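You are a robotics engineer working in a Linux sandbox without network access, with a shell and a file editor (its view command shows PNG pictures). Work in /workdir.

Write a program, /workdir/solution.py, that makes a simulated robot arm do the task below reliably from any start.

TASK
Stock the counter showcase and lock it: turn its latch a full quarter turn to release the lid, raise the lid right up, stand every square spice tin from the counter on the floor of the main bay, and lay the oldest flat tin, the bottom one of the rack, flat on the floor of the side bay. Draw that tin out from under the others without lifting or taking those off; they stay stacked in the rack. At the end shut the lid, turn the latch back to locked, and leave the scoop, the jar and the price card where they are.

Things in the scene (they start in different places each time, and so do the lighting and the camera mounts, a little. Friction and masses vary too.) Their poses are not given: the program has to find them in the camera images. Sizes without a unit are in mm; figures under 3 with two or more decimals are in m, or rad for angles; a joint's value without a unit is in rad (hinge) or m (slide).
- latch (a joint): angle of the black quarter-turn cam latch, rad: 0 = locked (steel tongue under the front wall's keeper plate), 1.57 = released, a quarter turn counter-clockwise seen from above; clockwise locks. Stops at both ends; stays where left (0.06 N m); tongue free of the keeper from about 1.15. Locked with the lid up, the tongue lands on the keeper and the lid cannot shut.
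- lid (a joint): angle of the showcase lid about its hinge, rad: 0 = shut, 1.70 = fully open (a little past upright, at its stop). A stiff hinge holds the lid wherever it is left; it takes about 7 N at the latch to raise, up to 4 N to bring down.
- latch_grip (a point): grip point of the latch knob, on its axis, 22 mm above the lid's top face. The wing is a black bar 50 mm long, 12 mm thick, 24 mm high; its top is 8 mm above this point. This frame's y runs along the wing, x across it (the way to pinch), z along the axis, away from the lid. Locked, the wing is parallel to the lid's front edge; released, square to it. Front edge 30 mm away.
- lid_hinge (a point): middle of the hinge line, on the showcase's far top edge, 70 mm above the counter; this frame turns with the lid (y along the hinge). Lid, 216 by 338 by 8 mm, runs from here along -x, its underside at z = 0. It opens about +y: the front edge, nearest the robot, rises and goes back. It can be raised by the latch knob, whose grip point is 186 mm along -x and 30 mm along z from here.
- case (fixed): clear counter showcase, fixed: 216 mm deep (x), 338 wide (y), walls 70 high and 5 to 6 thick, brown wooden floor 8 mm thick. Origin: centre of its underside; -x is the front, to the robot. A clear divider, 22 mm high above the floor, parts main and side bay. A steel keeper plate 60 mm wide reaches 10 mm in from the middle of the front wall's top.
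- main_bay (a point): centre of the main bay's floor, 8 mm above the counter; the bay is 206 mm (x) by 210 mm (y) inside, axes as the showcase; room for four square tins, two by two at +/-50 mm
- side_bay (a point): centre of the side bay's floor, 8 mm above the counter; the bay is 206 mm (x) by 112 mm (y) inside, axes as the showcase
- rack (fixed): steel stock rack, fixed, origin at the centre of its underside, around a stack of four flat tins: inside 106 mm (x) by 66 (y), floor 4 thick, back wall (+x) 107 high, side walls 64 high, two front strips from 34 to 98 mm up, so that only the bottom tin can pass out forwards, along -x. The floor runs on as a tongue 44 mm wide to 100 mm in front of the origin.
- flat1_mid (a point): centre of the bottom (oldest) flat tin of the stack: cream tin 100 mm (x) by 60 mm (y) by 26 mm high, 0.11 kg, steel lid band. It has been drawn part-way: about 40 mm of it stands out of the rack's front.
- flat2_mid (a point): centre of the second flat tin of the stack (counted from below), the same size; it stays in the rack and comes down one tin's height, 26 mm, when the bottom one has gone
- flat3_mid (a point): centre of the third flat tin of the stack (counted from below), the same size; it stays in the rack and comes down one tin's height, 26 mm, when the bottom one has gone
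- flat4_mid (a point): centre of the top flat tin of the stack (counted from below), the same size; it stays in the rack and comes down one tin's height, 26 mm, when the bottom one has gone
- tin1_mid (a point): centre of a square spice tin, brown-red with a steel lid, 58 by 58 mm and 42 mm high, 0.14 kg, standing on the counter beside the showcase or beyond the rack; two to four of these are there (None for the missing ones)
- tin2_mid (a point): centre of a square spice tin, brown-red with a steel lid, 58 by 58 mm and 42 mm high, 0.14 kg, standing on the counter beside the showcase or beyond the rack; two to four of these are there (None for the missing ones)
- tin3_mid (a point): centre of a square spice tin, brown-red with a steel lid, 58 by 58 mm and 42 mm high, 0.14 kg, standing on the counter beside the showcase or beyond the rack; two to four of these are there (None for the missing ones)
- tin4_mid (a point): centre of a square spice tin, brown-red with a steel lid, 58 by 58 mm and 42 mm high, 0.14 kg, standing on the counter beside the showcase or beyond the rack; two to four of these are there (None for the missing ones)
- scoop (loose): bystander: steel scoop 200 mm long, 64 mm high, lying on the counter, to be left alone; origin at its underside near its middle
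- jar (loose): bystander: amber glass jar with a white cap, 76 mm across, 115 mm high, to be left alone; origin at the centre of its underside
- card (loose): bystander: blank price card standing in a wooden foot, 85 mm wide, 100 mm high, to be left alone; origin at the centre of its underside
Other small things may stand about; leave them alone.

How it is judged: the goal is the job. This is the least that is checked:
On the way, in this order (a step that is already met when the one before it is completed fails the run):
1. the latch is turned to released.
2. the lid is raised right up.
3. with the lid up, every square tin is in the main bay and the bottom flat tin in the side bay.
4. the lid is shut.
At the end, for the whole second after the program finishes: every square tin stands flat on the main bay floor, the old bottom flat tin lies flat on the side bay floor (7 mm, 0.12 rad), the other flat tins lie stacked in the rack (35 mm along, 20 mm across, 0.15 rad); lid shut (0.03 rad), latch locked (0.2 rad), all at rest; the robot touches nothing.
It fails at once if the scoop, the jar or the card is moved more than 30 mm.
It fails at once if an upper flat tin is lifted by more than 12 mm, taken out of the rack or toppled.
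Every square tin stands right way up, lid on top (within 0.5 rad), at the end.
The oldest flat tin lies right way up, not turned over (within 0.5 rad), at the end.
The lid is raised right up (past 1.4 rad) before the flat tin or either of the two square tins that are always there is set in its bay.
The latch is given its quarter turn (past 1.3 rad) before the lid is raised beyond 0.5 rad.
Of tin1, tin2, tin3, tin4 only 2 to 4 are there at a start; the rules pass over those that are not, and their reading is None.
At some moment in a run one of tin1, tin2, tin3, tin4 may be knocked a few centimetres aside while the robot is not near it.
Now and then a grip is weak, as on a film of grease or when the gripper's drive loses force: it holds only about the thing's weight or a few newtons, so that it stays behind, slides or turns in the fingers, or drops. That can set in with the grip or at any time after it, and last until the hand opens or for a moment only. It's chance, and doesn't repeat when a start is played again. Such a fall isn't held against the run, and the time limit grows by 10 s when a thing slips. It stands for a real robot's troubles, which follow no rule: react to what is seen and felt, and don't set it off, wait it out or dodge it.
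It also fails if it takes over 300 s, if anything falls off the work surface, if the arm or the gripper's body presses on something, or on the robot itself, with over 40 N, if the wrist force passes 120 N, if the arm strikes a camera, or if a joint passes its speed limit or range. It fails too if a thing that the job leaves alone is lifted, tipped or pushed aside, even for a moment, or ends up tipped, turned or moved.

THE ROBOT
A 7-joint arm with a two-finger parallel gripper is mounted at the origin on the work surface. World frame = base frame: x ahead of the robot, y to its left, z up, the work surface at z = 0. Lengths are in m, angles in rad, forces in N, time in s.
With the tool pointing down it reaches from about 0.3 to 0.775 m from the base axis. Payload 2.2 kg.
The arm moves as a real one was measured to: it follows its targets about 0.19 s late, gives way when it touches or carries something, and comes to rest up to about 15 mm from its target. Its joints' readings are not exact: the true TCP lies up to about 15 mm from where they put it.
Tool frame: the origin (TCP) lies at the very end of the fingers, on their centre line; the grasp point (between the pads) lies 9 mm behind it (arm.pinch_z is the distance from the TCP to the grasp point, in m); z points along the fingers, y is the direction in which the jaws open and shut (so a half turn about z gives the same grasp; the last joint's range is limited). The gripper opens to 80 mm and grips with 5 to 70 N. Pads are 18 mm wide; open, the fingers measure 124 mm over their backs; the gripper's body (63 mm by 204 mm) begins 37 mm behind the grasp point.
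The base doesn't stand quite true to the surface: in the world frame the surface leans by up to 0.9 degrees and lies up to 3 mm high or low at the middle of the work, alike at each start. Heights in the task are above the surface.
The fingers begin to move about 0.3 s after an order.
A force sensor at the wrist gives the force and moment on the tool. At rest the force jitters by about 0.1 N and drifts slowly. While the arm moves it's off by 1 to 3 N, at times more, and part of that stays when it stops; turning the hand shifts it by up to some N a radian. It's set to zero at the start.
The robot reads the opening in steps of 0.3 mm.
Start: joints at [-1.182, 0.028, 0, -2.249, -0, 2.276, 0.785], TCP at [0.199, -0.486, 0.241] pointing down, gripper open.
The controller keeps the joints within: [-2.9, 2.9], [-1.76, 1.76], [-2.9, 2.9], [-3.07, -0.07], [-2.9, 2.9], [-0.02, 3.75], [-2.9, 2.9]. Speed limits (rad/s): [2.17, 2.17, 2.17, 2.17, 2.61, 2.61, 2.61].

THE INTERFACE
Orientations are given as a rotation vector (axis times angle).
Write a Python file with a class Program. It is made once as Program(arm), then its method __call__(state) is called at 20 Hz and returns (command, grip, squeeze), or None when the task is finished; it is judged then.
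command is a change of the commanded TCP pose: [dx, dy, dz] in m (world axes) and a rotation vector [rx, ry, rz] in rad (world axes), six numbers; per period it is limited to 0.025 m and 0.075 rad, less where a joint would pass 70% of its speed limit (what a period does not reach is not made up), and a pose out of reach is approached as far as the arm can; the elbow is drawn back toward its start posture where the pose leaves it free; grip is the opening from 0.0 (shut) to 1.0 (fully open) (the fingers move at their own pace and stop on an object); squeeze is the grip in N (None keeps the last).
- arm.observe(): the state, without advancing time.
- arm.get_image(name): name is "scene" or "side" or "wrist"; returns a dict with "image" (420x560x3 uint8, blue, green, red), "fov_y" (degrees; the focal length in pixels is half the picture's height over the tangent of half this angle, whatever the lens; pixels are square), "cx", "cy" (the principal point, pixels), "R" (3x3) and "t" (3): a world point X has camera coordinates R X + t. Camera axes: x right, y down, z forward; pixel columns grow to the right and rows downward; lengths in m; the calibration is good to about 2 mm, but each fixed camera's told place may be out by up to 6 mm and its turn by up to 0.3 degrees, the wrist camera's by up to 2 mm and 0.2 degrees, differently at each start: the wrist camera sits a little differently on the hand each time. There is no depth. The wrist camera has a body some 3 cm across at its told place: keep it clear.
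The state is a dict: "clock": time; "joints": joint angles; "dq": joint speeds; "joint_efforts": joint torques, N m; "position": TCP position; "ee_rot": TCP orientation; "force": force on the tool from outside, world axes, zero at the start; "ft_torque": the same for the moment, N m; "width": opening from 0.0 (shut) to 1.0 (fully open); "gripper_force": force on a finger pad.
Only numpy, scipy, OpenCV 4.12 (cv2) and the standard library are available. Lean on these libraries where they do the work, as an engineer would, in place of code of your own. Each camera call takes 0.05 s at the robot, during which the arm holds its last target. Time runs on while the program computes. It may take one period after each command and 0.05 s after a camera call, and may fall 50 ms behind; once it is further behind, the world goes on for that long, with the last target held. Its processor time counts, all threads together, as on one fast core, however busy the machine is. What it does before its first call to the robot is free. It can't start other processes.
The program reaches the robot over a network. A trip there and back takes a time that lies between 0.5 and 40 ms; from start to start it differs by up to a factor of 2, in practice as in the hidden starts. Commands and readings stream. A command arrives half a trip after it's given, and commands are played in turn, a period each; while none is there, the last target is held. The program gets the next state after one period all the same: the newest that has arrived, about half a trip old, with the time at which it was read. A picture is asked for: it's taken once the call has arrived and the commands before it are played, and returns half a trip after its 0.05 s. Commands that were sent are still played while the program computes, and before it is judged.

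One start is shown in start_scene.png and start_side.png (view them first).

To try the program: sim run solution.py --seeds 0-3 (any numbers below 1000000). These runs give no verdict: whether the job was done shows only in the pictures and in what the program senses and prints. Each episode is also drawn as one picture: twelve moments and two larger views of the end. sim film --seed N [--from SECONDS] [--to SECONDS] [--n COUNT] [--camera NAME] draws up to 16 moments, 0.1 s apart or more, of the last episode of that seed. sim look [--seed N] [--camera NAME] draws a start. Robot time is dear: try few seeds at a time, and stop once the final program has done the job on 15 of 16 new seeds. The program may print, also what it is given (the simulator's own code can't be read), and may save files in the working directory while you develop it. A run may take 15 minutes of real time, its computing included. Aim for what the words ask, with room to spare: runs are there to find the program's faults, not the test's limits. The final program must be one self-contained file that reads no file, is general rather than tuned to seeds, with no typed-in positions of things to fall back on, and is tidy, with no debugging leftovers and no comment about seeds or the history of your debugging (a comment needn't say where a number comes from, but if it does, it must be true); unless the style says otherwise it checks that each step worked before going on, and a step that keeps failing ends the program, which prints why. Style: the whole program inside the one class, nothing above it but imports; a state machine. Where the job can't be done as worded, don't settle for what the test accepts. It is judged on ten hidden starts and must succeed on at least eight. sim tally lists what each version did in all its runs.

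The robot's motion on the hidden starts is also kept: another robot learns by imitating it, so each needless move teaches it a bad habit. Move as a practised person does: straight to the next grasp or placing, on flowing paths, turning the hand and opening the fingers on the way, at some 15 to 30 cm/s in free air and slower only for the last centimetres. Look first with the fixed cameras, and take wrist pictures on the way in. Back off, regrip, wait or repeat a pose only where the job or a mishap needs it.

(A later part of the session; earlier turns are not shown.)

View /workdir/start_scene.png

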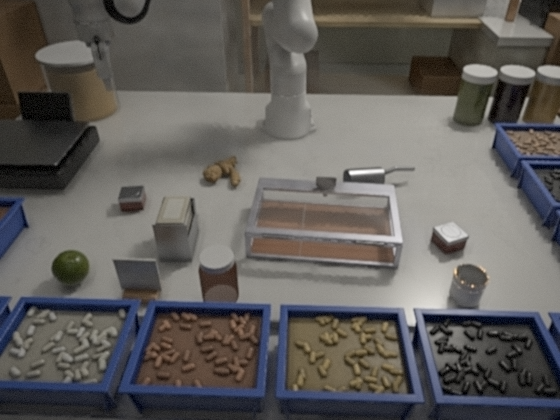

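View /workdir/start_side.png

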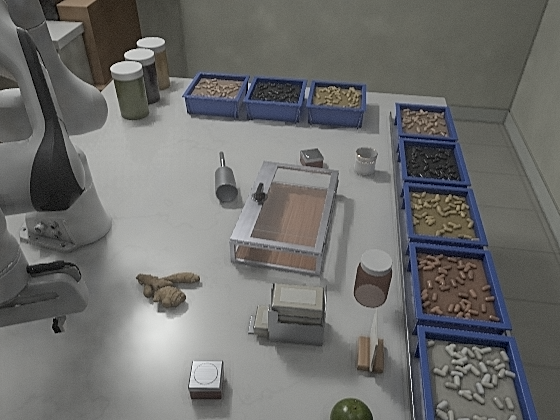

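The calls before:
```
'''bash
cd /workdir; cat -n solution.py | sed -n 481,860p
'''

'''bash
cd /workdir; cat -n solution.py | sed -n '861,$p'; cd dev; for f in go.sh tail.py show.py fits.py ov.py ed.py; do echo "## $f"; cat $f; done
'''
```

```text
   481	                if not spare_looks:
   482	                    return False
   483	                spare_looks -= 1
   484	                seen = look()
   485	            shift[:] = goal() - path[-1]
   486	            askew = np.linalg.norm(0.5 * self.error[:2] + self.miss_to_come()[:2] + (shift - steered)[:2])
   487	            if seen and (waited > 25 or not looks and left < entry + 0.03 and askew < 0.004):
   488	                gate.at = 0.0
   489	        return True
   490	
   491	    def touch_down(self):
   492	        """Sink until the floor takes the tin's weight."""
   493	        self.in_contact = True
   494	        for _ in range(30):
   495	            if self.force()[2] > 3:
   496	                return True
   497	            self.ref[2] -= 0.0008
   498	            yield
   499	        return False
   500	
   501	    def rise(self, height):
   502	        self.in_contact = False
   503	        for _ in self.follow([self.ref, self.ref + (0, 0, height, 0, 0, 0)]):
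   504	            yield
   505	
   506	    def halt(self):
   507	        """Stop where the hand is, without pressing on anything."""
   508	        self.ref = self.expected - np.r_[self.error[:3], 0, 0, 0]
   509	        self.history.clear()
   510	        self.expected = self.ref.copy()
   511	
   512	    def settle(self, seconds, done=lambda: False):
   513	        for _ in range(round(seconds / self.PERIOD)):
   514	            if done():
   515	                return
   516	            yield
   517	
   518	    def pinch(self, size, squeeze, meanwhile=None):
   519	        """Shut the fingers; whether they have a thing of that size."""
   520	        self.opening, self.squeeze = 0.0, squeeze
   521	        start, widths = self.width(), deque(maxlen=3)
   522	        yield
   523	        if meanwhile:
   524	            meanwhile()
   525	        for _ in range(40):
   526	            yield
   527	            widths.append(self.width())
   528	            self.in_contact = self.in_contact or self.width() < start - 0.002
   529	            if self.width() < start - 0.002 and len(widths) == 3 and np.ptp(widths) < 0.0007:
   530	                break
   531	        return self.holds(size, 0.005)
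   532	
   533	    def let_go(self, opening, meanwhile=None):
   534	        if self.in_contact:
   535	            self.halt()
   536	        self.opening = opening
   537	        yield
   538	        if meanwhile:
   539	            meanwhile()
   540	        enough = min(opening - 0.003, self.width() + 0.012)
   541	        yield from self.settle(1.5, lambda: self.width() > enough)
   542	        self.in_contact = False
   543	
   544	    def follow(self, path, shift=None, gate=None, speed=SPEED, slow=0.0, creep=SPEED, linger=0.0):
   545	        """Move the reference along a list of hand poses, within the limits of speed, acceleration and
   546	        joint speed, at `creep` for the last `slow` metres. It is steered smoothly towards path + shift
   547	        and held gate.at metres short of the end. Yields the length left and the shift so far."""
   548	        path = np.array(path)
   549	        legs = np.diff(path, axis=0) * np.repeat((1, self.LEVER), 3)
   550	        lengths = (np.linalg.norm(legs[:, :3], axis=1) ** 4 + np.linalg.norm(legs[:, 3:], axis=1) ** 4) ** 0.25 + 1e-9
   551	        marks = np.r_[0, np.cumsum(lengths)]
   552	        bend = np.linalg.norm(np.diff(legs[:, :3] / lengths[:, None], axis=0), axis=1) * 2 / (lengths[1:] + lengths[:-1])
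   553	        caps = np.r_[np.sqrt(1.2 / (bend + 1e-9)), creep, 0]
   554	        cap_marks = np.r_[marks[1:-1], marks[-1] - slow, marks[-1]]
   555	
   556	        def at(s):
   557	            return np.array([np.interp(s, marks, column) for column in path.T])
   558	
   559	        done, pace, steered = 0.0, 0.0, np.zeros(6)
   560	        shift = np.zeros(6) if shift is None else shift
   561	        while done < marks[-1] - 1e-5:
   562	            stop = marks[-1] - (gate.at if gate else 0)
   563	            ahead = np.maximum(np.r_[cap_marks, stop] - done - pace * self.PERIOD / 2, 0)
   564	            limits = np.sqrt(np.r_[caps, 0] ** 2 + 2 * self.ACCELERATION * ahead)
   565	            limits[:-3][cap_marks[:-2] < done] = speed
   566	            pace = max(min(pace + self.ACCELERATION * self.PERIOD, speed, limits.min()), 0.01)
   567	            pace = min(pace, self.joint_pace(at(done) + steered, at(done + 0.005) + steered, 0.005))
   568	            done = max(min(done + pace * self.PERIOD, stop), done)
   569	            pull = 0.3 * (shift - steered)
   570	            steered = steered + pull / max(1, np.abs(pull / np.repeat((0.005, 0.02), 3)).max())
   571	            self.ref = at(done) + steered
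   572	            yield marks[-1] - done, steered
   573	        self.ref = path[-1] + shift
   574	        for _ in range(round(linger / self.PERIOD)):
   575	            yield 0.0, shift
   576	
   577	    # -------------------------------------------------------- path planning
   578	
   579	    def route(self, goal, drop):
   580	        """The shortest of a family of rounded up, over and down paths that keeps clear of things."""
   581	        start, boxes = self.ref, self.obstacles()
   582	        if np.linalg.norm(start[:2] - goal[:2]) < 0.015 and abs(start[3] - goal[3]) < 0.3 and start[2] > goal[2] + 0.03:
   583	            return np.linspace(start, goal, 20)
   584	        opening = self.held.size[1] if self.held else max(self.opening, self.width())
   585	        up = np.array([0, 0, 1, 0, 0, 0])
   586	        tight = self.clearance(self.hand_points(start[None], opening), self.obstacles(True))[0] < 0.04
   587	        lift = (0.055 if self.in_case(start, 0.1) else 0.035) if tight else 0.0
   588	        back = np.r_[self.rot_z(self.case.pose[3])[:, 0], 0, 0, 0]
   589	        paths = []
   590	        for more in (0, 0.03, 0.06):
   591	            for height in np.arange(0.12, 0.36, 0.04):
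   592	                a, b = start + lift * up + more * up, goal + drop * up
   593	                first, last = a + 0.03 * up * bool(lift), b + 0.035 * up
   594	                first[2], last[2] = max(first[2], height), max(last[2], height)
   595	                for share, pull in ((0.5, 0), (0.5, 0.06), (0.5, 0.13), (0.75, 0.1), (0.25, 0.1)):
   596	                    via = first + share * (last - first) - pull * back
   597	                    corners = np.array([a, first, via, last, b])
   598	                    length = np.linalg.norm(np.diff(corners[:, :3], axis=0), axis=1).sum() + more
   599	                    paths.append((round(length, 4), corners))
   600	        best = None
   601	        for _, corners in sorted(dict(paths).items()):
   602	            curve = self.rounded(corners)
   603	            gaps = np.abs(curve[:, None] - (start, goal))[..., [0, 1, 3]] * (1, 1, 0.1)
   604	            wanted = np.minimum(0.022, 0.3 * np.linalg.norm(gaps, axis=2).min(1))
   605	            test = np.flatnonzero(wanted > 0.002)[::3]
   606	            room = self.clearance(self.hand_points(curve[test], opening), boxes) - wanted[test]
   607	            margin = room.min(initial=1.0)
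   608	            if best is None or margin > best[0] + 0.001:
   609	                best = margin, curve
   610	            if margin > 0:
   611	                break
   612	        return np.vstack([np.linspace(start, best[1][0], 6)[:-1], best[1], np.linspace(best[1][-1], goal, 8)[1:]])
   613	
   614	    @staticmethod
   615	    def rounded(corners):
   616	        """The quadratic B-spline of a row of corners."""
   617	        ends = np.vstack([corners[0], (corners[1:-2] + corners[2:-1]) / 2, corners[-1]])
   618	        u = np.linspace(0, 1, 16, endpoint=False)[:, None]
   619	        arcs = [(1 - u) ** 2 * a + 2 * u * (1 - u) * c + u ** 2 * b for a, c, b in zip(ends, corners[1:-1], ends[1:])]
   620	        return np.vstack([*arcs, corners[-1]])
   621	
   622	    def obstacles(self, everything=False):
   623	        """Boxes (turn, centre, half size) for the showcase, the rack and the tins not being handled."""
   624	        def box(pose, low, high, turn=np.eye(3), about=np.zeros(3)):
   625	            low, high = np.array(low), np.array(high)
   626	            return self.rot_z(pose[3]) @ turn, self.to_world(pose, about + turn @ (low + high) / 2), (high - low) / 2
   627	
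   628	        case, x, y, h = self.case.pose, self.CASE_X, self.CASE_Y, self.WALL_H
   629	        lid, rack = (self.rot_y(self.lid), self.HINGE), np.r_[self.rack[:2], case[2], self.rack[3]]
   630	        boxes = [box(case, (-x, -y, -0.1), (-x + 0.015, y, h)), box(case, (self.BAY_X, -y, -0.1), (x, y, h)),
   631	                 box(case, (-x, -y, -0.1), (x, -self.BAY_Y, h)), box(case, (-x, self.BAY_Y, -0.1), (x, y, h)),
   632	                 box(case, (-x, self.DIVIDER_Y - 0.003, -0.1), (x, self.DIVIDER_Y + 0.003, 0.03)),
   633	                 box(case, (-2 * x, -y, 0), (0, y, 0.008), *lid),
   634	                 box(case, (-0.211, -0.025, -0.02 * (self.lid > 0.5)), (-0.161, 0.025, 0.038), *lid),
   635	                 box(rack, (self.RACK_FRONT, -0.037, -0.1), (0.056, 0.037, self.STACK_TOP))]
   636	        h = self.TIN / 2
   637	        things = [(tin, (h, h, self.TIN_H)) for tin in self.tins + self.stocked]
   638	        things.append((self.flat, (self.FLAT_L / 2, self.FLAT_W / 2, self.FLAT_H)))
   639	        boxes += [box(thing.pose, (-size[0], -size[1], -0.1), size) for thing, size in things
   640	                  if everything or thing is not self.target]
   641	        return [np.array(part) for part in zip(*boxes)]
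   642	
   643	    def hand_points(self, poses, opening):
   644	        """Points on the fingers, body, camera, wrist and load, for each of the hand poses."""
   645	        def grid(*axes):
   646	            return np.stack(np.meshgrid(*axes), -1).reshape(-1, 3)
   647	
   648	        sides, half = np.array([-1, 1]), opening / 2
   649	        ring = np.arange(8) * np.pi / 4
   650	        parts = [grid(0.01 * sides, np.r_[half * sides, (half + 0.013) * sides], 0),
   651	                 grid(0.01 * sides, (half + 0.022) * sides, -0.03),
   652	                 grid(0.0315 * sides, np.linspace(-0.102, 0.102, 9), (-0.046, -0.11)),
   653	                 grid(0, 0.102 * sides, (-0.046, -0.11)),
   654	                 grid(0.074 + 0.017 * sides, 0.016 * sides, -0.093 + 0.017 * sides),
   655	                 np.c_[0.055 * np.cos(ring), 0.055 * np.sin(ring), np.full(8, -0.2)]]
   656	        if self.held:
   657	            parts.append(self.held.offset + grid(*(np.array([-0.5, 0, 0.5]) * s for s in self.held.size[:2]), 0))
   658	        return np.vstack(parts) @ self.rotation(poses).as_matrix().transpose(0, 2, 1) + poses[:, None, :3]
   659	
   660	    @staticmethod
   661	    def clearance(points, boxes):
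   662	        """For each set of points, its least distance to a box; negative inside one."""
   663	        turns, centres, halves = (part.astype(np.float32) for part in boxes)
   664	        local = (points.reshape(1, -1, 3).astype(np.float32) - centres[:, None]) @ turns
   665	        x, y, z = np.moveaxis(np.abs(local) - halves[:, None], -1, 0)
   666	        outside = np.sqrt(np.maximum(x, 0) ** 2 + np.maximum(y, 0) ** 2 + np.maximum(z, 0) ** 2)
   667	        distance = outside + np.minimum(np.maximum(np.maximum(x, y), z), 0)
   668	        return distance.min(0).reshape(points.shape[:2]).min(1)
   669	
   670	    # ---------------------------------------------------------- arm control
   671	
   672	    def start_servo(self):
   673	        self.sent = self.position(), self.measured_rotation()
   674	        x_axis = self.sent[1].apply((1, 0, 0))
   675	        self.ref = np.r_[self.position(), np.arctan2(x_axis[1], x_axis[0]), 0, 0]
   676	        self.expected = self.ref.copy()
   677	
   678	    def servo(self):
   679	        """The command for the reference pose. The quicker joints are held back, so that all lag alike. In free
   680	        air a bias cancels sag and friction: the arm's miss from where its lag alone would have put it."""
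   681	        now = self.state["clock"]
   682	        then, before = self.history[-1] if self.history else (now - self.PERIOD, self.ref)
   683	        self.history.append((now, np.r_[self.ref, self.bias]))
   684	        times, rows = zip(*self.history)
   685	        late = np.array([np.interp(now - np.array(self.LAGS), times, column).mean() for column in np.transpose(rows)])
   686	        speed = np.linalg.norm(late[:3] - self.expected[:3]) / max(now - then, self.PERIOD)
   687	        self.expected, self.expected_bias = late[:6], late[6:]
   688	        self.error = np.r_[self.expected[:3] - self.position(),
   689	                           (self.rotation(self.expected) * self.measured_rotation().inv()).as_rotvec()]
   690	        if not self.in_contact:
   691	            self.bias = self.bias + 0.27 / (1 + (speed / 0.15) ** 2) * self.miss_to_come()
   692	        jacobian = self.kinematics(self.state["joints"])[2]
   693	        steps = np.linalg.pinv(jacobian) @ self.difference(before[:6], self.ref)
   694	        self.hold_back = (self.hold_back * np.exp((then - now) / self.JOINT_LAG)
   695	                          + jacobian @ (self.HEAD_START * steps) / (self.JOINT_LAG + self.PERIOD / 2))
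   696	        offset = self.bias - self.hold_back
   697	        move = self.ref[:3] + offset[:3] - self.sent[0]
   698	        turn = (Rotation.from_rotvec(offset[3:]) * self.rotation(self.ref) * self.sent[1].inv()).as_rotvec()
   699	        command = np.r_[move, turn] / max(1, np.linalg.norm(move) / 0.024, np.linalg.norm(turn) / 0.074)
   700	        self.sent = self.sent[0] + command[:3], Rotation.from_rotvec(command[3:]) * self.sent[1]
   701	        return command
   702	
   703	    def miss_to_come(self):
   704	        """What will be left of the arm's miss once the bias already sent has taken effect."""
   705	        return self.error + self.expected_bias - self.bias
   706	
   707	    def difference(self, here, there):
   708	        return np.r_[there[:3] - here[:3], (self.rotation(there) * self.rotation(here).inv()).as_rotvec()]
   709	
   710	    def kinematics(self, joints):
   711	        """TCP position, orientation and Jacobian."""
   712	        frame, axes, origins = np.eye(4), [], []
   713	        for (a, d, alpha), q in zip(self.LINKS, joints):
   714	            c, s, ca, sa = np.cos(q), np.sin(q), np.cos(alpha), np.sin(alpha)
   715	            frame = frame @ [[c, -s, 0, a], [s * ca, c * ca, -sa, -d * sa], [s * sa, c * sa, ca, d * ca], [0, 0, 0, 1]]
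   716	            axes.append(frame[:3, 2])
   717	            origins.append(frame[:3, 3])
   718	        tcp = origins[-1] + 0.2192 * axes[-1]
   719	        jacobian = np.hstack([np.cross(axes, tcp - origins), axes]).T
   720	        return tcp, Rotation.from_matrix(frame[:3, :3] @ self.rot_z(-np.pi / 4)), jacobian
   721	
   722	    def joint_pace(self, here, there, length):
   723	        """The speed along a piece of path at which no joint passes 55% of its limit."""
   724	        joints, turn = np.array(self.state["joints"]), self.rotation(here)
   725	        for _ in range(2):
   726	            tcp, orientation, jacobian = self.kinematics(joints)
   727	            inverse = np.linalg.pinv(jacobian)
   728	            joints = joints + inverse @ np.r_[here[:3] - tcp, (turn * orientation.inv()).as_rotvec()]
   729	        rates = inverse @ self.difference(here, there) / length
   730	        return 0.55 / (np.abs(rates / self.JOINT_SPEEDS).max() + 1e-9)
   731	
   732	    def position(self):
   733	        return np.array(self.state["position"])
   734	
   735	    def measured_rotation(self):
   736	        return Rotation.from_rotvec(self.state["ee_rot"])
   737	
   738	    def hand_yaw(self):
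   739	        return self.expected[3] + (self.measured_rotation() * self.rotation(self.expected).inv()).as_rotvec()[2]
   740	
   741	    def width(self):
   742	        return self.state["width"] * self.OPENING
   743	
   744	    def holds(self, size, tolerance):
   745	        return abs(self.width() - size) < tolerance
   746	
   747	    def force(self):
   748	        return self.state["force"] - self.rest_force
   749	
   750	    def tare(self):
   751	        self.rest_force = np.array(self.state["force"])
   752	
   753	    # -------------------------------------------------------------- geometry
   754	
   755	    @staticmethod
   756	    def rotation(pose):
   757	        return Rotation.from_euler("ZYX", pose[..., 3:] * (1, -1, 1) + (0, 0, np.pi))
   758	
   759	    @staticmethod
   760	    def rot_y(angle):
   761	        c, s = np.cos(angle), np.sin(angle)
   762	        return np.array([[c, 0, s], [0, 1, 0], [-s, 0, c]])
   763	
   764	    @staticmethod
   765	    def rot_z(angle):
   766	        c, s = np.cos(angle), np.sin(angle)
   767	        return np.array([[c, -s, 0], [s, c, 0], [0, 0, 1]])
   768	
   769	    def to_local(self, pose, points):
   770	        return (points - pose[:3]) @ self.rot_z(pose[3])
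   771	
   772	    def to_world(self, pose, points):
   773	        return np.asarray(points) @ self.rot_z(pose[3]).T + pose[:3]
   774	
   775	    def in_case(self, point, margin=0.0):
   776	        x, y, _ = np.abs(self.to_local(self.case.pose, point[:3]))
   777	        return x < self.CASE_X + margin and y < self.CASE_Y + margin
   778	
   779	    # ----------------------------------------------------------------- models
   780	    # A model is an array with a row per feature: point, tangent, the normals of the two
   781	    # faces that meet there (it is seen when either faces the camera), and kind.
   782	
   783	    @staticmethod
   784	    def segment(a, b, count, face=(0, 0, 1), other=None, kind=EDGE):
   785	        a, b = np.array(a, float), np.array(b, float)
   786	        points = a + np.outer((np.arange(count) + 0.5) / count * 0.9 + 0.05, b - a)
   787	        rest = np.r_[(b - a) / np.linalg.norm(b - a), face, face if other is None else other, kind]
   788	        return np.hstack([points, np.tile(rest, (count, 1))])
   789	
   790	    def outline(self, x0, x1, y0, y1, z, nx, ny, kind=EDGE, upright=False):
   791	        """A level rectangle, on a top face or, if upright, round the sides of a box."""
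   792	        sides = [((x0, y0), (x1, y0), nx, (0, -1, 0)), ((x1, y0), (x1, y1), ny, (1, 0, 0)),
   793	                 ((x1, y1), (x0, y1), nx, (0, 1, 0)), ((x0, y1), (x0, y0), ny, (-1, 0, 0))]
   794	        return np.vstack([self.segment((*a, z), (*b, z), n, out if upright else (0, 0, 1), kind=kind)
   795	                          for a, b, n, out in sides])
   796	
   797	    def rectangle(self, x, y, z, nx, ny, kind=EDGE, upright=False):
   798	        return self.outline(-x, x, -y, y, z, nx, ny, kind, upright)
   799	
   800	    def corners(self, x, y, z0, z1, count):
   801	        """The four upright edges of a box."""
   802	        return np.vstack([self.segment((i * x, j * y, z0), (i * x, j * y, z1), count, (i, 0, 0), (0, j, 0))
   803	                          for i in (-1, 1) for j in (-1, 1)])
   804	
   805	    @staticmethod
   806	    def arc(radius, z, angles, kind=EDGE):
   807	        return np.array([[radius * c, radius * s, z, -s, c, 0, 0, 0, 1, c, s, -1, kind]
   808	                         for c, s in zip(np.cos(angles), np.sin(angles))])
   809	
   810	    @staticmethod
   811	    def moved(model, turn, shift):
   812	        out = model.copy()
   813	        out[:, :12] = (model[:, :12].reshape(-1, 3) @ turn.T).reshape(-1, 12)
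   814	        out[:, :3] += shift
   815	        return out
   816	
   817	    def build_models(self):
   818	        """Models named far are for the fixed cameras, the others for the wrist camera."""
   819	        line, ring = self.segment, self.rectangle
   820	        h, top = self.TIN / 2, self.TIN_H
   821	        red_sides = np.vstack([ring(h, h, z, 4, 4, self.RED, True) for z in (0.010, 0.022)])
   822	        self.tin_far = np.vstack([
   823	            ring(h, h, top, 5, 5), ring(h, h, 0.001, 4, 4, upright=True), ring(h, h, 0.031, 4, 4, upright=True),
   824	            self.corners(h, h, 0.004, 0.036, 2), red_sides, ring(h - 0.01, h - 0.01, top, 2, 2, self.NOT_RED),
   825	            ring(h + 0.012, h + 0.012, 0, 3, 3, self.NOT_RED, True)])
   826	        self.tin_ring = self.arc(0.022, top + 0.0005, np.arange(40) * np.pi / 20, self.LINE)
   827	        self.tin_near = np.vstack([ring(h - 0.0007, h - 0.0007, top, 10, 10), red_sides[::4]])
   828	
   829	        x, y, z = self.CASE_X, self.CASE_Y, self.LID_TOP
   830	        self.lid_frame = np.vstack([ring(x, y, z, 10, 14), self.outline(-0.062, 0.092, -0.153, 0.153, z, 8, 12)])
   831	        self.case_far = np.vstack([
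   832	            self.lid_frame, ring(x, y, 0.001, 8, 10, upright=True), self.corners(x, y, 0.01, 0.07, 2),
   833	            ring(x, y, 0.028, 8, 10, self.WOOD, True), ring(x, y, 0.050, 8, 10, self.WOOD, True),
   834	            self.outline(-x + 0.01, x - 0.008, -y + 0.008, y - 0.008, z, 4, 6, self.NOT_RED),
   835	            line((-0.078, -0.02, 0.098), (-0.078, 0.02, 0.098), 8, kind=self.DARK)])
   836	        flanks = np.r_[np.linspace(-0.9, 0.9, 10), np.pi + np.linspace(-0.9, 0.9, 10)]
   837	        wing, hub = [], self.arc(0.0148, -0.016, flanks, self.RIM)
   838	        for side in (-1, 1):
   839	            for z, up in ((0.0075, 1), (-0.016, -1)):
   840	                wing.append(line((-0.004, side * 0.0248, z), (0.004, side * 0.0248, z), 4, (0, side, 0), (0, 0, up), self.RIM))
   841	                wing += [line((side * 0.006, end * 0.012, z), (side * 0.006, end * 0.024, z), 4, (side, 0, 0), (0, 0, up), self.RIM)
   842	                         for end in (-1, 1)]
   843	            wing += [line((side * 0.006, end * 0.025, -0.014), (side * 0.006, end * 0.025, 0.006), 4, (side, 0, 0), (0, end, 0), self.RIM)
   844	                     for end in (-1, 1)]
   845	        self.knob_near = np.vstack([*wing, hub, self.arc(0.021, -0.019, flanks),
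   846	                                    line((0, -0.022, 0.008), (0, 0.022, 0.008), 12, kind=self.DARK),
   847	                                    self.arc(0.011, -0.016, flanks, self.DARK)])
   848	        self.strip_near = np.vstack([line((edge, -0.13, self.LID_TOP), (edge, 0.13, self.LID_TOP), 40, kind=kind)
   849	                                     for edge, kind in ((-0.062, self.TINT), (-x, self.EDGE))])
   850	        self.bays_near = ring(self.BAY_X, self.BAY_Y, self.FLOOR_H, 24, 36, self.TINT)
   851	
   852	        a, b, z = self.FLAT_L / 2, self.FLAT_W / 2, self.STACK_TOP
   853	        end, low, side = -a - self.FLAT_OUT, self.RACK_FLOOR + self.FLAT_H, (0, -1, 0)
   854	        self.rack_far = np.vstack([
   855	            ring(a, b, z, 8, 6), ring(0.035, 0.018, z, 5, 3), ring(0.043, 0.024, z, 6, 3, self.CREAM),
   856	            ring(0.056, 0.036, 0.001, 8, 6, upright=True), self.corners(0.056, 0.036, 0.005, 0.064, 3),
   857	            line((-0.04, -0.036, 0.064), (0.05, -0.036, 0.064), 6, side), line((end, -b, low), (end, b, low), 5, side),
   858	            line((end, -b, low), (-0.06, -b, low), 3, side), line((end, b, low), (-0.07, b, low), 2, side)])
   859	        self.flat_near = np.vstack([
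   860	            ring(a - 0.0019, b - 0.0017, self.FLAT_H, 16, 10, self.TINT), ring(0.035, 0.018, self.FLAT_H, 20, 10, self.TINT),
```

```text
   861	            ring(0.042, 0.024, self.FLAT_H, 10, 5, self.CREAM)])
   862	
   863	    def flat_model(self, showing):
   864	        """The part of the flat tin that lies within `showing` of its front end."""
   865	        return self.flat_near[self.flat_near[:, 0] < showing - self.FLAT_L / 2]
   866	
   867	    def lid_model(self, lid, latch):
   868	        """The knob and the lid's frame, in the showcase's frame."""
   869	        knob = self.moved(self.knob_near, self.rot_z(latch), self.KNOB)
   870	        frame = self.moved(self.strip_near if lid < 0.1 else self.lid_frame, np.eye(3), -self.HINGE)
   871	        return self.moved(np.vstack([knob, frame]), self.rot_y(lid), self.HINGE)
   872	
   873	    # ------------------------------------------------------- finding things
   874	
   875	    @staticmethod
   876	    def track(pose):
   877	        """A pose from the fixed cameras, with its covariance as seen from the hand."""
   878	        return SimpleNamespace(pose=np.array(pose), spread=np.diag([0.012, 0.012, 0.008, 0.05]) ** 2)
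   879	
   880	    def find_fixture(self, views, model):
   881	        """Search the arm's whole reach for a fixture that faces the robot."""
   882	        pose, _ = self.search(views, model, np.array([0.54, 0, 0, 0]), (0.2, 0.5, 0), 0.01, (-0.16, 0, 0.16), 2)
   883	        pose, _ = self.search(views, model, pose, (0.016, 0.016, 0), 0.004, np.linspace(-0.16, 0.16, 9))
   884	        return self.polish(views, model, pose, 0.045)
   885	
   886	    def find_tins(self, views):
   887	        """Square tins standing on the counter, from their red sides."""
   888	        found, edges = [], self.tin_far[self.tin_far[:, 12] < 0]
   889	        for view in views:
   890	            red = (self.score_maps(view, 1)[self.RED] > 0.5).astype(np.uint8)
   891	            _, _, stats, centres = cv2.connectedComponentsWithStats(red)
   892	            for area, centre in zip(stats[1:, cv2.CC_STAT_AREA], centres[1:]):
   893	                side = self.back_project(view, centre, 0.016)
   894	                away = (side - view.eye)[:2]
   895	                guess = np.r_[side[:2] + 0.025 * away / np.linalg.norm(away), 0, 0]
   896	                if not 20 < area < 700 or not 0.28 < np.hypot(*guess[:2]) < 0.8 or self.in_case(guess, 0.01):
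   897	                    continue
   898	                if any(np.hypot(*(guess - tin)[:2]) < 0.03 for tin in found):
   899	                    continue
   900	                pose, _ = self.search(views, self.tin_far, guess, (0.024, 0.024, 0), 0.004, np.arange(9) * np.pi / 18)
   901	                pose, _ = self.polish(views, self.tin_far, pose, 0.12)
   902	                outlined = np.mean([self.search([v], edges, pose, (0.006, 0.006, 0), 0.003, [0])[1] for v in views])
   903	                if outlined > 0.56 and all(np.hypot(*(pose - tin)[:2]) > 0.045 for tin in found):
   904	                    found.append(pose)
   905	        return found
   906	
   907	    def find_bystanders(self, views):
   908	        """Points at the height of the hand's body that both fixed cameras see as part of some unknown thing."""
   909	        points = np.moveaxis(np.mgrid[0.2:0.82:0.01, -0.62:0.62:0.01, 0.02:0.125:0.02], 0, -1)
   910	        taken = np.ones(points.shape[:3], bool)
   911	        known = [(self.case_seen, (-0.118, -0.18, 0), (0.118, 0.18, 0.09)), (self.rack, (-0.11, -0.045, 0), (0, 0.045, 0.04)),
   912	                 (self.rack, (-0.065, -0.045, 0), (0.065, 0.045, 0.12))]
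   913	        known += [(tin.pose, (-0.038, -0.038, 0), (0.038, 0.038, 0.05)) for tin in self.tins]
   914	        for view in views:
   915	            pixels = cv2.GaussianBlur(view.pixels, (0, 0), 0.8)
   916	            slope = np.hypot(cv2.Sobel(pixels[..., 0], -1, 1, 0), cv2.Sobel(pixels[..., 0], -1, 0, 1)) / 8
   917	            thing = ((slope > 0.03) | (np.abs(pixels[..., 1:]).max(2) > 0.1)).astype(np.uint8)
   918	            for pose, low, high in known:
   919	                self.paint(thing, view, self.to_world(pose, self.box_corners(low, high)), 0)
   920	            thing = cv2.morphologyEx(thing, cv2.MORPH_CLOSE, cv2.getStructuringElement(cv2.MORPH_ELLIPSE, (25, 25)))
   921	            u, v = np.moveaxis(np.rint(self.project(view, points)).astype(int), -1, 0)
   922	            taken &= thing[np.clip(v, 0, thing.shape[0] - 1), np.clip(u, 0, thing.shape[1] - 1)] > 0
   923	        return points[np.logical_and.accumulate(taken, axis=2) & (points[..., 2] > 0.05)]
   924	
   925	    def recheck_counter(self):
   926	        """See whether a tin still on the counter has been knocked aside."""
   927	        if not self.tins:
   928	            return
   929	        view = self.make_view(self.arm.get_image("scene"))
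   930	        for tin in self.tins:
   931	            start = np.r_[tin.pose[:2], 0, tin.pose[3]]
   932	            if self.search([view], self.tin_far, start, (0.018, 0.018, 0), 0.003, (-0.08, 0, 0.08))[1] < 0.6:
   933	                pose, score = self.search([view], self.tin_far, start, (0.08, 0.08, 0), 0.005, np.arange(-3, 3) * np.pi / 12)
   934	                if score > 0.62 and all(np.hypot(*(pose - t.pose)[:2]) > 0.045 for t in self.tins if t is not tin):
   935	                    tin.pose = pose
   936	
   937	    def recheck_stocked(self):
   938	        """See whether a tin in the main bay has been knocked aside."""
   939	        if not self.stocked:
   940	            return
   941	        views = self.fixed_views()
   942	
   943	    def spot(self, view, thing, span):
   944	        """Look for a tin, lying level at any yaw, within `span` of where it was; whether it was found."""
   945	        others = [tin for tin in self.tins + self.stocked if tin is not thing]
   946	        model, turns = (self.flat_near, 20) if thing is self.flat else (self.tin_near, 10)
   947	        view = SimpleNamespace(**{**vars(view), "hidden": view.hidden.copy(), "maps": {}})
   948	        top = self.box_corners((-0.032, -0.032, self.TIN_H), (0.032, 0.032, self.TIN_H))
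   949	        for tin in others:
   950	            self.paint(view.hidden, view, self.to_world(tin.pose, top), 1)
   951	        if thing is self.flat:
   952	            self.paint(view.hidden, view, self.to_world(self.rack, self.box_corners((-0.056, -0.037, 0.07), (0.056, 0.037, 0.11))), 1)
   953	        pose, score = self.search([view], model, thing.pose, (span, span, 0), 0.004, (np.arange(turns) - turns / 2) * np.pi / 20, 2)
   954	        pose, _ = self.search([view], model, pose, (0.006, 0.006, 0.012), 0.002, (-0.07, 0, 0.07), 2)
   955	        pose, _, found = self.refine(view, model, pose)
   956	        if thing is not self.flat:
   957	            pose, _, found = self.refine(view, self.tin_ring, pose)
   958	        print("spot", pose, score, found)
   959	        if score > 0.5 and found > 0.45:
   960	            thing.pose, thing.spread = pose, self.track(pose).spread
   961	        return score > 0.5 and found > 0.45
   962	
   963	    def read_lid_and_latch(self):
   964	        """Both angles, from a wrist picture taken above the knob."""
   965	        view = self.wrist_view()
   966	
   967	        def score(lid, latch):
   968	            return self.search([view], self.lid_model(lid, latch), self.case_at_knob(lid), (0.004, 0.004, 0), 0.002, [0], 2)[1]
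   969	
   970	        self.lid = max(np.clip(self.lid + np.arange(-10, 11) * 0.03, 0, self.LID_OPEN), key=lambda a: score(a, self.latch))
   971	        if self.lid < 0.1:
   972	            self.latch = max(np.linspace(0, self.RELEASED, 21), key=lambda a: score(self.lid, a))
   973	
   974	    def sight_tin(self, tin):
   975	        """The lid's outline gives the tin's yaw, and the ring on it the position."""
   976	        view = self.wrist_view()
   977	        pose, score = self.search([view], self.tin_near, tin.pose, (0.018, 0.018, 0), 0.003, np.arange(-2, 3) * 0.07, 2)
   978	        if score < 0.55:
   979	            pose, score = self.search([view], self.tin_near, tin.pose, (0.07, 0.07, 0), 0.004, np.arange(-5, 5) * np.pi / 20, 2)
   980	            if score < 0.55:
   981	                return False
   982	            tin.spread = np.diag([0.05, 0.05, 0.008, 0.8]) ** 2
   983	        pose, outline, found = self.refine(view, self.tin_near, pose)
   984	        ring_pose, ring, ring_found = self.refine(view, self.tin_ring, pose)
   985	        if ring_found > 0.45:
   986	            self.fuse(tin, ring_pose, ring + np.diag([0, 0, 0, outline[3, 3]]))
   987	        elif found > 0.4:
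   988	            self.fuse(tin, pose, outline / 9)
   989	        return ring_found > 0.45 or found > 0.4
   990	
   991	    def sight_flat(self):
   992	        showing = self.RACK_FRONT - self.flat_out() + self.FLAT_L / 2
   993	        return self.sight(self.flat, self.flat_model(showing), (0.018, 0.018, 0.009))
   994	
   995	    def sight(self, thing, model, span, turn=0.06):
   996	        """Correct a tracked pose from a wrist picture; whether the thing was seen."""
   997	        view = self.wrist_view()
   998	        pose, _ = self.search([view], model, thing.pose, span, 0.003, np.array([-1, 0, 1]) * turn, 2)
   999	        pose, _ = self.search([view], model, pose, (0.002, 0.002, 0.002 * bool(span[2])), 0.001, np.array([-1, 0, 1]) * turn / 3, 2)
  1000	        pose, information, found = self.refine(view, model, pose)
  1001	        if found > 0.3:
  1002	            self.fuse(thing, pose, information)
  1003	        return found > 0.3
  1004	
  1005	    @staticmethod
  1006	    def fuse(thing, pose, information):
  1007	        """Kalman update. The joint readings' error drifts from one picture to the next."""
  1008	        spread = thing.spread + np.diag([0.0015, 0.0015, 0.0012, 0.004]) ** 2
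  1009	        noise = np.linalg.inv(information / 2 + np.eye(4)) + np.diag([0.0005, 0.0005, 0.0005, 0.003]) ** 2
  1010	        gain = spread @ np.linalg.inv(spread + noise)
  1011	        thing.pose, thing.spread = thing.pose + gain @ (pose - thing.pose), spread - gain @ spread
  1012	
  1013	    # ------------------------------------------------------- picture matching
  1014	
  1015	    def fixed_views(self):
  1016	        return [self.make_view(shot) for shot in [self.arm.get_image(name) for name in ("scene", "side")]]
  1017	
  1018	    def calibrate_wrist_camera(self):
  1019	        """The counter's colour, and how far the camera is from its told place, from where it sees the open fingertips."""
  1020	        def edge(profile):
  1021	            rise = np.maximum(np.diff(profile), 0)
  1022	            peak = np.clip(rise.argmax(), 2, len(rise) - 3)
  1023	            return peak + 0.5 + np.average(np.arange(-2, 3), weights=rise[peak - 2:peak + 3] ** 2 + 1e-12)
  1024	
  1025	        def fingertips(column, row, gap):
  1026	            return np.array([column - shot["cx"], row - shot["cy"], view.focal]) * self.OPENING / gap
  1027	
  1028	        shot = self.arm.get_image("wrist")
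  1029	        view = self.make_view(shot)
  1030	        light = view.pixels[..., 0]
  1031	        row = 300 + np.mean([edge(-light[300:336, first:first + 16].mean(1)) for first in (118, 426)])
  1032	        band = light[round(row) + 3:round(row) + 11].mean(0)
  1033	        left, right = 138 + edge(band[138:168]), 394 + edge(-band[394:424])
  1034	        shift = fingertips(*self.FINGERTIPS) - fingertips((left + right) / 2, row, right - left)
  1035	        self.mount = shift if np.linalg.norm(shift) < 0.004 else np.zeros(3)
  1036	        self.neutral = view.typical
  1037	
  1038	    def wrist_view(self):
  1039	        """A wrist picture, with the fingers and their load marked as hiding what is behind."""
  1040	        shot = self.arm.get_image("wrist")
  1041	        view = self.make_view({**shot, "t": shot["t"] - self.mount}, self.neutral)
  1042	        middle, gap = round(self.FINGERTIPS[0]), int(122 * min(self.width(), self.opening or 1) / self.OPENING) - 4
  1043	        for side in (-1, 1):
  1044	            finger = [(gap, 310), (gap + 70, 310), (gap + 110, 345), (gap + 200, 395), (gap + 200, 420), (gap, 420)]
  1045	            cv2.fillConvexPoly(view.hidden, np.array([(middle + side * u, v) for u, v in finger]), 1)
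  1046	        if self.held:
  1047	            half = np.array(self.held.size) * (0.5, 0.5, 1) + 0.004
  1048	            load = self.held.offset + self.box_corners(-half, half * (1, 1, 0))
  1049	            self.paint(view.hidden, view, view.eye + self.measured_rotation().apply(load - (0.074, 0, -0.093)), 1)
  1050	        return view
  1051	
  1052	    @staticmethod
  1053	    def box_corners(low, high):
  1054	        return np.stack(np.meshgrid(*zip(low, high)), -1).reshape(-1, 3)
  1055	
  1056	    def paint(self, mask, view, points, value):
  1057	        cv2.fillConvexPoly(mask, cv2.convexHull(self.project(view, points).astype(np.int32)), value)
  1058	
  1059	    @staticmethod
  1060	    def make_view(shot, neutral=None):
  1061	        """A picture as log brightness, redness and yellowness, relative to the counter's, with its camera."""
  1062	        smooth = cv2.GaussianBlur(shot["image"].astype(np.float32), (0, 0), 0.8)
  1063	        mix = np.array([[0.25, 0.5, 0.25], [0, -1, 1], [-1, 1, 0]], np.float32)
  1064	        pixels = cv2.transform(cv2.log(smooth + 10), mix)
  1065	        typical = np.median(pixels[140:320:6, 100:400:6].reshape(-1, 3), axis=0)
  1066	        pixels -= typical if neutral is None else np.r_[typical[0], neutral[1:]]
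  1067	        turn, shift = np.array(shot["R"]), np.array(shot["t"])
  1068	        focal = pixels.shape[0] / 2 / np.tan(np.radians(shot["fov_y"]) / 2)
  1069	        lens = np.array([[focal, 0, shot["cx"]], [0, focal, shot["cy"]], [0, 0, 1]])
  1070	        return SimpleNamespace(pixels=pixels, matrix=lens @ turn, eye=-turn.T @ shift, focal=focal, typical=typical,
  1071	                               hidden=np.zeros(pixels.shape[:2], np.uint8), maps={})
  1072	
  1073	    @staticmethod
  1074	    def project(view, points):
  1075	        p = (points - view.eye) @ view.matrix.T
  1076	        return p[..., :2] / np.maximum(p[..., 2:], 1e-3)
  1077	
  1078	    @staticmethod
  1079	    def back_project(view, pixel, z):
  1080	        ray = np.linalg.solve(view.matrix, [*pixel, 1.0])
  1081	        return view.eye + ray * (z - view.eye[2]) / ray[2]
  1082	
  1083	    @staticmethod
  1084	    def score_maps(view, shrink):
  1085	        """How well each pixel shows an edge in each of 8 directions, and each of the colours."""
  1086	        if shrink not in view.maps:
  1087	            pixels = cv2.resize(view.pixels, None, fx=1 / shrink, fy=1 / shrink, interpolation=cv2.INTER_AREA)
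  1088	            weights, total = np.array([1, 2.5, 2.5], np.float32), np.ones((1, 3), np.float32)
  1089	            gx, gy = (cv2.Sobel(pixels, -1, i, 1 - i, scale=1 / 8) * weights for i in (1, 0))
  1090	            cos2, sin2, power = (cv2.transform(g, total) for g in (gx * gx - gy * gy, 2 * gx * gy, gx * gx + gy * gy))
  1091	            gain = np.sqrt(power) / (np.sqrt(power) + 0.025) / (power + 1e-9)
  1092	            cos2, sin2 = cos2 * gain, sin2 * gain
  1093	            maps = []
  1094	            for angle in np.arange(8) * np.pi / 4:
  1095	                along = np.maximum(cv2.addWeighted(cos2, np.cos(angle), sin2, np.sin(angle), 0), 0)
  1096	                maps.append(cv2.blur(along * along, (3, 3)) * 1.6)
  1097	            light, red, yellow = cv2.split(pixels)
  1098	            maps += [np.clip(m, 0, 1) for m in (
  1099	                (red - yellow - 0.03) / 0.12, (0.13 - red) / 0.08, (red - 0.04) / 0.08,
  1100	                np.minimum(yellow / 0.04, (0.1 - np.abs(red)) / 0.04), (-light - 0.4) / 0.5)]
  1101	            maps = np.array(maps)
  1102	            hidden = view.hidden[::shrink, ::shrink] > 0
  1103	            hidden[[0, -1]] = hidden[:, [0, -1]] = True
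  1104	            maps[:, hidden] = 0.2
  1105	            view.maps[shrink] = maps
  1106	        return view.maps[shrink]
  1107	
  1108	    def facing(self, view, model):
  1109	        """The features of a placed model that face the camera, their pixels and edge normals."""
  1110	        ray = view.eye - model[:, :3]
  1111	        ray /= np.linalg.norm(ray, axis=1, keepdims=True)
  1112	        first, second = (ray * model[:, 6:9]).sum(1), (ray * model[:, 9:12]).sum(1)
  1113	        model = model[np.where(model[:, 12] == self.RIM, first * second < 0, np.maximum(first, second) > 0.15)]
  1114	        pixel = self.project(view, model[:, :3])
  1115	        along = self.project(view, model[:, :3] + 1e-3 * model[:, 3:6]) - pixel
  1116	        outward = self.project(view, model[:, :3] + 1e-3 * (model[:, 6:9] + model[:, 9:12])) - pixel
  1117	        normal = np.c_[along[:, 1], -along[:, 0]] / (np.linalg.norm(along, axis=1, keepdims=True) + 1e-9)
  1118	        return model, pixel, normal * np.where((normal * outward).sum(1, keepdims=True) < 0, -1, 1)
  1119	
  1120	    def match(self, view, model, centre, shifts, shrink):
  1121	        """Mean feature score of a turned model at centre + each of the shifts."""
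  1122	        maps = self.score_maps(view, shrink)
  1123	        model, _, normal = self.facing(view, self.moved(model, np.eye(3), centre))
  1124	        if len(model) == 0:
  1125	            return np.zeros(len(shifts))
  1126	        direction = np.rint(np.arctan2(normal[:, 1], normal[:, 0]) * 8 / np.pi) % 8
  1127	        layer = np.where(model[:, 12] < 0, direction, model[:, 12]).astype(np.int32)
  1128	        a = ((model[:, :3] - view.eye) @ view.matrix.T).astype(np.float32)
  1129	        b = (shifts @ view.matrix.T).astype(np.float32)
  1130	        scale = 1 / (shrink * np.maximum(b[:, 2:] + a[:, 2], 1e-3))
  1131	        _, rows, cols = maps.shape
  1132	        u = np.clip((b[:, :1] + a[:, 0]) * scale + 0.5 / shrink, 0, cols - 1).astype(np.int32)
  1133	        v = np.clip((b[:, 1:2] + a[:, 1]) * scale + 0.5 / shrink, 0, rows - 1).astype(np.int32)
  1134	        return maps.take((layer * rows + v) * cols + u).mean(1)
  1135	
  1136	    def search(self, views, model, pose, span, step, turns, shrink=1):
  1137	        """Best pose on a grid round the given one, and its score."""
  1138	        axes = [np.arange(-round(s / step), round(s / step) + 1) * step for s in span]
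  1139	        shifts = np.stack(np.meshgrid(*axes, indexing="ij"), -1).reshape(-1, 3)
  1140	        best, best_score = pose, -1.0
  1141	        for yaw in pose[3] + np.asarray(turns):
  1142	            turned = self.moved(model, self.rot_z(yaw), 0)
  1143	            score = np.mean([self.match(view, turned, pose[:3], shifts, shrink) for view in views], axis=0)
  1144	            if score.max() > best_score:
  1145	                best, best_score = np.r_[pose[:3] + shifts[score.argmax()], yaw], score.max()
  1146	        return best, best_score
  1147	
  1148	    def polish(self, views, model, pose, turn):
  1149	        """Fit each fixed view on its own, as their calibrations differ; mean pose and each score."""
  1150	        fits, turns = [], np.linspace(-turn, turn, 7)
  1151	        for view in views:
  1152	            fit, _ = self.search([view], model, pose, (0.012, 0.012, 0), 0.003, turns)
  1153	            fits.append(self.search([view], model, fit, (0.002, 0.002, 0), 0.001, turns / 4))
  1154	        poses, scores = (np.array(part) for part in zip(*fits))
  1155	        return np.average(poses, axis=0, weights=scores ** 3 + 1e-9), scores
  1156	
  1157	    def refine(self, view, model, pose):
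  1158	        """Pull a model's edges onto a picture's: pose, its information matrix, share of edges found."""
  1159	        model = model[model[:, 12] < 0]
  1160	        rows, cols = view.hidden.shape
  1161	        start, give = pose, np.diag(1 / np.array([0.02, 0.02, 0.02, 0.2]) ** 2)
  1162	        for reach in (6, 3.5, 2):
  1163	            seen, pixel, normal = self.facing(view, self.moved(model, self.rot_z(pose[3]), pose[:3]))
  1164	            u, v = np.clip(pixel, 0, (cols - 1, rows - 1)).astype(int).T
  1165	            keep = (view.hidden[v, u] == 0) & (u > 5) & (v > 5) & (u < cols - 6) & (v < rows - 6)
  1166	            if keep.sum() < 16:
  1167	                return start, np.zeros((4, 4)), 0.0
  1168	            seen, pixel, normal = seen[keep], pixel[keep], normal[keep]
  1169	            miss, strength = self.nearest_edges(view, pixel, normal, seen[:, 12:], reach)
  1170	            moves = [*np.eye(3), np.cross((0, 0, 1), seen[:, :3] - pose[:3])]
  1171	            slopes = np.array([((self.project(view, seen[:, :3] + 1e-4 * m) - pixel) * normal).sum(1) for m in moves]).T / 1e-4
  1172	            step = np.zeros(4)
  1173	            for scale in (1, 0.5, 0.3, 0.3):
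  1174	                weight = strength / (1 + ((miss - slopes @ step) / (scale * reach)) ** 2)
  1175	                information = slopes.T * weight @ slopes
  1176	                step = np.linalg.solve(information + give, slopes.T @ (weight * miss) + give @ (start - pose))
  1177	            pose = pose + step
  1178	        return pose, information, weight.mean()
  1179	
  1180	    def nearest_edges(self, view, pixel, normal, kind, reach):
  1181	        """How many pixels along its normal each feature's edge lies, and how clear it is, from 0 to 1."""
  1182	        steps = np.arange(-reach - 2, reach + 2.1, 0.5)
  1183	        across = pixel[:, None] + steps[:, None] * normal[:, None]
  1184	        along = np.c_[-normal[:, 1], normal[:, 0]][:, None]
  1185	        profile = sum(cv2.remap(view.pixels, (across + k * along).astype(np.float32), None, cv2.INTER_LINEAR)
  1186	                      for k in (-2, 0, 2)) / 3
  1187	        response = np.select(
  1188	            [kind == self.EDGE, kind == self.TINT, kind == self.RIM],
  1189	            [np.linalg.norm((profile[:, 4:-2] - profile[:, 2:-4]) * (1, 2.5, 2.5), axis=2),
  1190	             np.linalg.norm(profile[:, 6:, 1:] - profile[:, :-6, 1:], axis=2),
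  1191	             np.maximum(profile[:, 4:-2, 0] - profile[:, 2:-4, 0], 0)],
  1192	            np.abs(profile[:, 6:, 0] + profile[:, :-6, 0] - 2 * profile[:, 3:-3, 0]))
  1193	        steps, inner = steps[3:-3], response[:, 1:-1]
  1194	        ranked = inner * (inner >= response[:, 2:]) * (inner >= response[:, :-2]) * np.exp(-0.5 * (steps[1:-1] / reach) ** 2)
  1195	        at, best = ranked.argmax(1) + 1, ranked.max(1)
  1196	        before, peak, after = (response[np.arange(len(at)), at + k] for k in (-1, 0, 1))
  1197	        miss = steps[at] + 0.5 * np.clip(0.5 * (after - before) / (2 * peak - before - after + 1e-6), -1, 1)
  1198	        return miss, best ** 2 / (best ** 2 + 0.015 ** 2)
## go.sh
#!/bin/bash
cd /workdir; cat solution.py dev/tail.py $2 > dev/logged.py
sim run dev/logged.py --seeds $1 > /tmp/o.txt 2>&1
python3 - <<'P'
import re,os
t=open('/tmp/o.txt').read()
for blk in re.split(r'(?m)^(?=seed \d+:)',t):
    m=re.match(r'seed (\d+):.*?(/workdir/data/run_\S+.pkl)',blk,re.S)
    if m: os.rename(m[2],'/workdir/data/r%s.pkl'%m[1])
print(re.sub(r' */workdir/data/run_\S+\n','',t))
P
## tail.py


import pickle, time, os, traceback
Base = Program
class Program(Base):
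    def __init__(s, arm):
        s.L=dict(ticks=[],pics=[],fits=[],ev=[]); s.fn='/workdir/data/run_%d_%d.pkl'%(time.time()*1000,os.getpid()); s.last=None
        outer=s
        class A:
            pinch_z=arm.pinch_z
            def get_image(a,n):
                c=arm.get_image(n); outer.L['pics'].append((outer.state['clock'],n,c,outer.name(),dict(outer.state),outer.held,outer.opening)); return c
        s.real=arm
        Base.__init__(s,A())
    def name(s): return s.activity.__name__ if s.activity else 'end'
    def refine(s,view,model,pose):
        r=Base.refine(s,view,model,pose); s.L['fits'].append((len(s.L['pics'])-1,model,pose.copy(),r,view.hidden)); return r
    def route(s,goal,drop):
        t=time.process_time(); r=Base.route(s,goal,drop); s.L['ev'].append((s.state['clock'],'route',r,time.process_time()-t,s.obstacles(),s.held,s.opening)); return r
    def __call__(s,st):
        t=time.process_time()
        try: r=Base.__call__(s,st)
        except Exception:
            print(traceback.format_exc()); r=None
        s.L['ticks'].append(dict(sent=(s.sent[0].copy(),s.sent[1].as_rotvec()),st=st,name=s.name(),ref=s.ref.copy(),exp=s.expected.copy(),err=s.error.copy(),bias=s.bias.copy(),F=s.force(),contact=s.in_contact,cpu=time.process_time()-t,op=s.opening,sq=s.squeeze,lid=s.lid))
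        if s.name()!=s.last: s.last=s.name(); s.L['ev'].append((st['clock'],s.last))
        if r is None or len(s.L['ticks'])%400==0:
            if r is None:
                print(s.fn); print(' '.join('%s@%.1f'%(e[1],e[0]) for e in s.L['ev'] if len(e)==2))
                for n in('scene','side'): s.arm.get_image(n)
            s.L['final']={k:getattr(s,k,None) for k in('case','case_seen','case_shut','case_open','rack','flat','stocked','tins')}
            if r is None: pickle.dump(s.L,open(s.fn,'wb'))
        return r
## show.py
from u import *
import sys
np.set_printoptions(precision=1,suppress=True,linewidth=220,floatmode='fixed')
L=pickle.load(open('/workdir/data/r%s.pkl'%sys.argv[1],'rb'));a,b=float(sys.argv[2]),float(sys.argv[3]);k=int(sys.argv[4]) if len(sys.argv)>4 else 3
for t in L['ticks'][::k]:
    s=t['st']
    if a<=s['clock']<=b: print('%.2f %-10s'%(s['clock'],t['name']),s['position']*1000,'%.2f %.2f'%tuple(t['ref'][3:5]),'e',t['err'][:3]*1000,'%.3f'%np.linalg.norm(t['err'][3:]),'F',t['F'],'w%.1f g%.0f'%(s['width']*80,s['gripper_force']),'C'*bool(t['contact']),'q5 %.2f q7 %.2f'%tuple(s['joints'][[4,6]]),'lid%.2f'%t['lid'] if 'lid' in t['name'] else '')
## fits.py
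from u import *
import sys
np.set_printoptions(precision=1,suppress=True,linewidth=220,floatmode='fixed')
for s in sys.argv[1:]:
  L=pickle.load(open('/workdir/data/r%s.pkl'%s,'rb'))
  for i,m,p0,(p,I,q),h in L['fits']:
    t,n,c,name,st,*_=L['pics'][i]
    print(s,i,'%.1f %-10s n%3d'%(t,name,len(m)),'tcp',st['position']*1000,'fit',p*1000,'from',(p0-p)*1000,'sd',np.sqrt(np.diag(np.linalg.inv(I+np.eye(4))))*1000,'%.2f'%q)
  print({k:getattr(v,'pose',v)*1000 for k,v in L['final'].items() if v is not None and not isinstance(v,list)})
  print('cpu',[(round(k['st']['clock'],1),round(k['cpu'],2)) for k in L['ticks'] if k['cpu']>.1])
## ov.py
from u import *
import sys
sys.path.insert(0,'..')
from solution import Program
p=Program(None)
def overlay(c,m,pose,h=None,k=1.5):
    v=p.make_view(c);im=cv2.convertScaleAbs(zoom(c['image'],0,0,560,420,k),alpha=1.3)
    if h is not None:
        cs,_=cv2.findContours(h,cv2.RETR_LIST,cv2.CHAIN_APPROX_SIMPLE);cv2.polylines(im,[(x*k).astype(int) for x in cs],True,(255,100,0))
    m,px,_=p.facing(v,p.moved(m,p.rot_z(pose[3]),pose[:3]))
    for q,r in zip(px,m):
        if abs(q).max()<2000: cv2.circle(im,tuple(np.rint((q+.5)*k-.5).astype(int)),1,(0,255,0) if r[12]<0 else (255,0,255),-1)
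    return im
def sheet(ims,n=2,name='a'):
    while len(ims)%n: ims.append(ims[0]*0)
    cv2.imwrite('/workdir/pics/%s.png'%name,np.vstack([np.hstack(ims[i:i+n]) for i in range(0,len(ims),n)]))
if __name__=='__main__':
    ims=[]
    for a in sys.argv[1:]:
        s,idx=a.split(':');L=pickle.load(open('/workdir/data/r%s.pkl'%s,'rb'))
        for i in map(int,idx.split(',')):
            f=[x for x in L['fits'] if x[0]==i];c=L['pics'][i][2]
            k=1.5 if len(' '.join(sys.argv).replace(',',' ').split())<=7 else 1
            im=overlay(c,f[-1][1],f[-1][3][0],f[-1][4],k) if f else zoom(c['image'],0,0,560,420,k)
            cv2.putText(im,'%s:%d %s %.1f'%(s,i,L['pics'][i][3],L['pics'][i][0]),(5,15),0,.5,(0,255,255));ims.append(im)
    sheet(ims,2 if k>1 else 3)
## ed.py
def edit(pairs,f='/workdir/solution.py'):
    s=open(f).read()
    for a,b in pairs:
        if isinstance(a,tuple):
            i=s.index(a[0]); j=s.index(a[1],i); s=s[:i]+b+s[j:]
        else:
            assert s.count(a)==1,(s.count(a),a); s=s.replace(a,b)
    open(f,'w').write(s)
```

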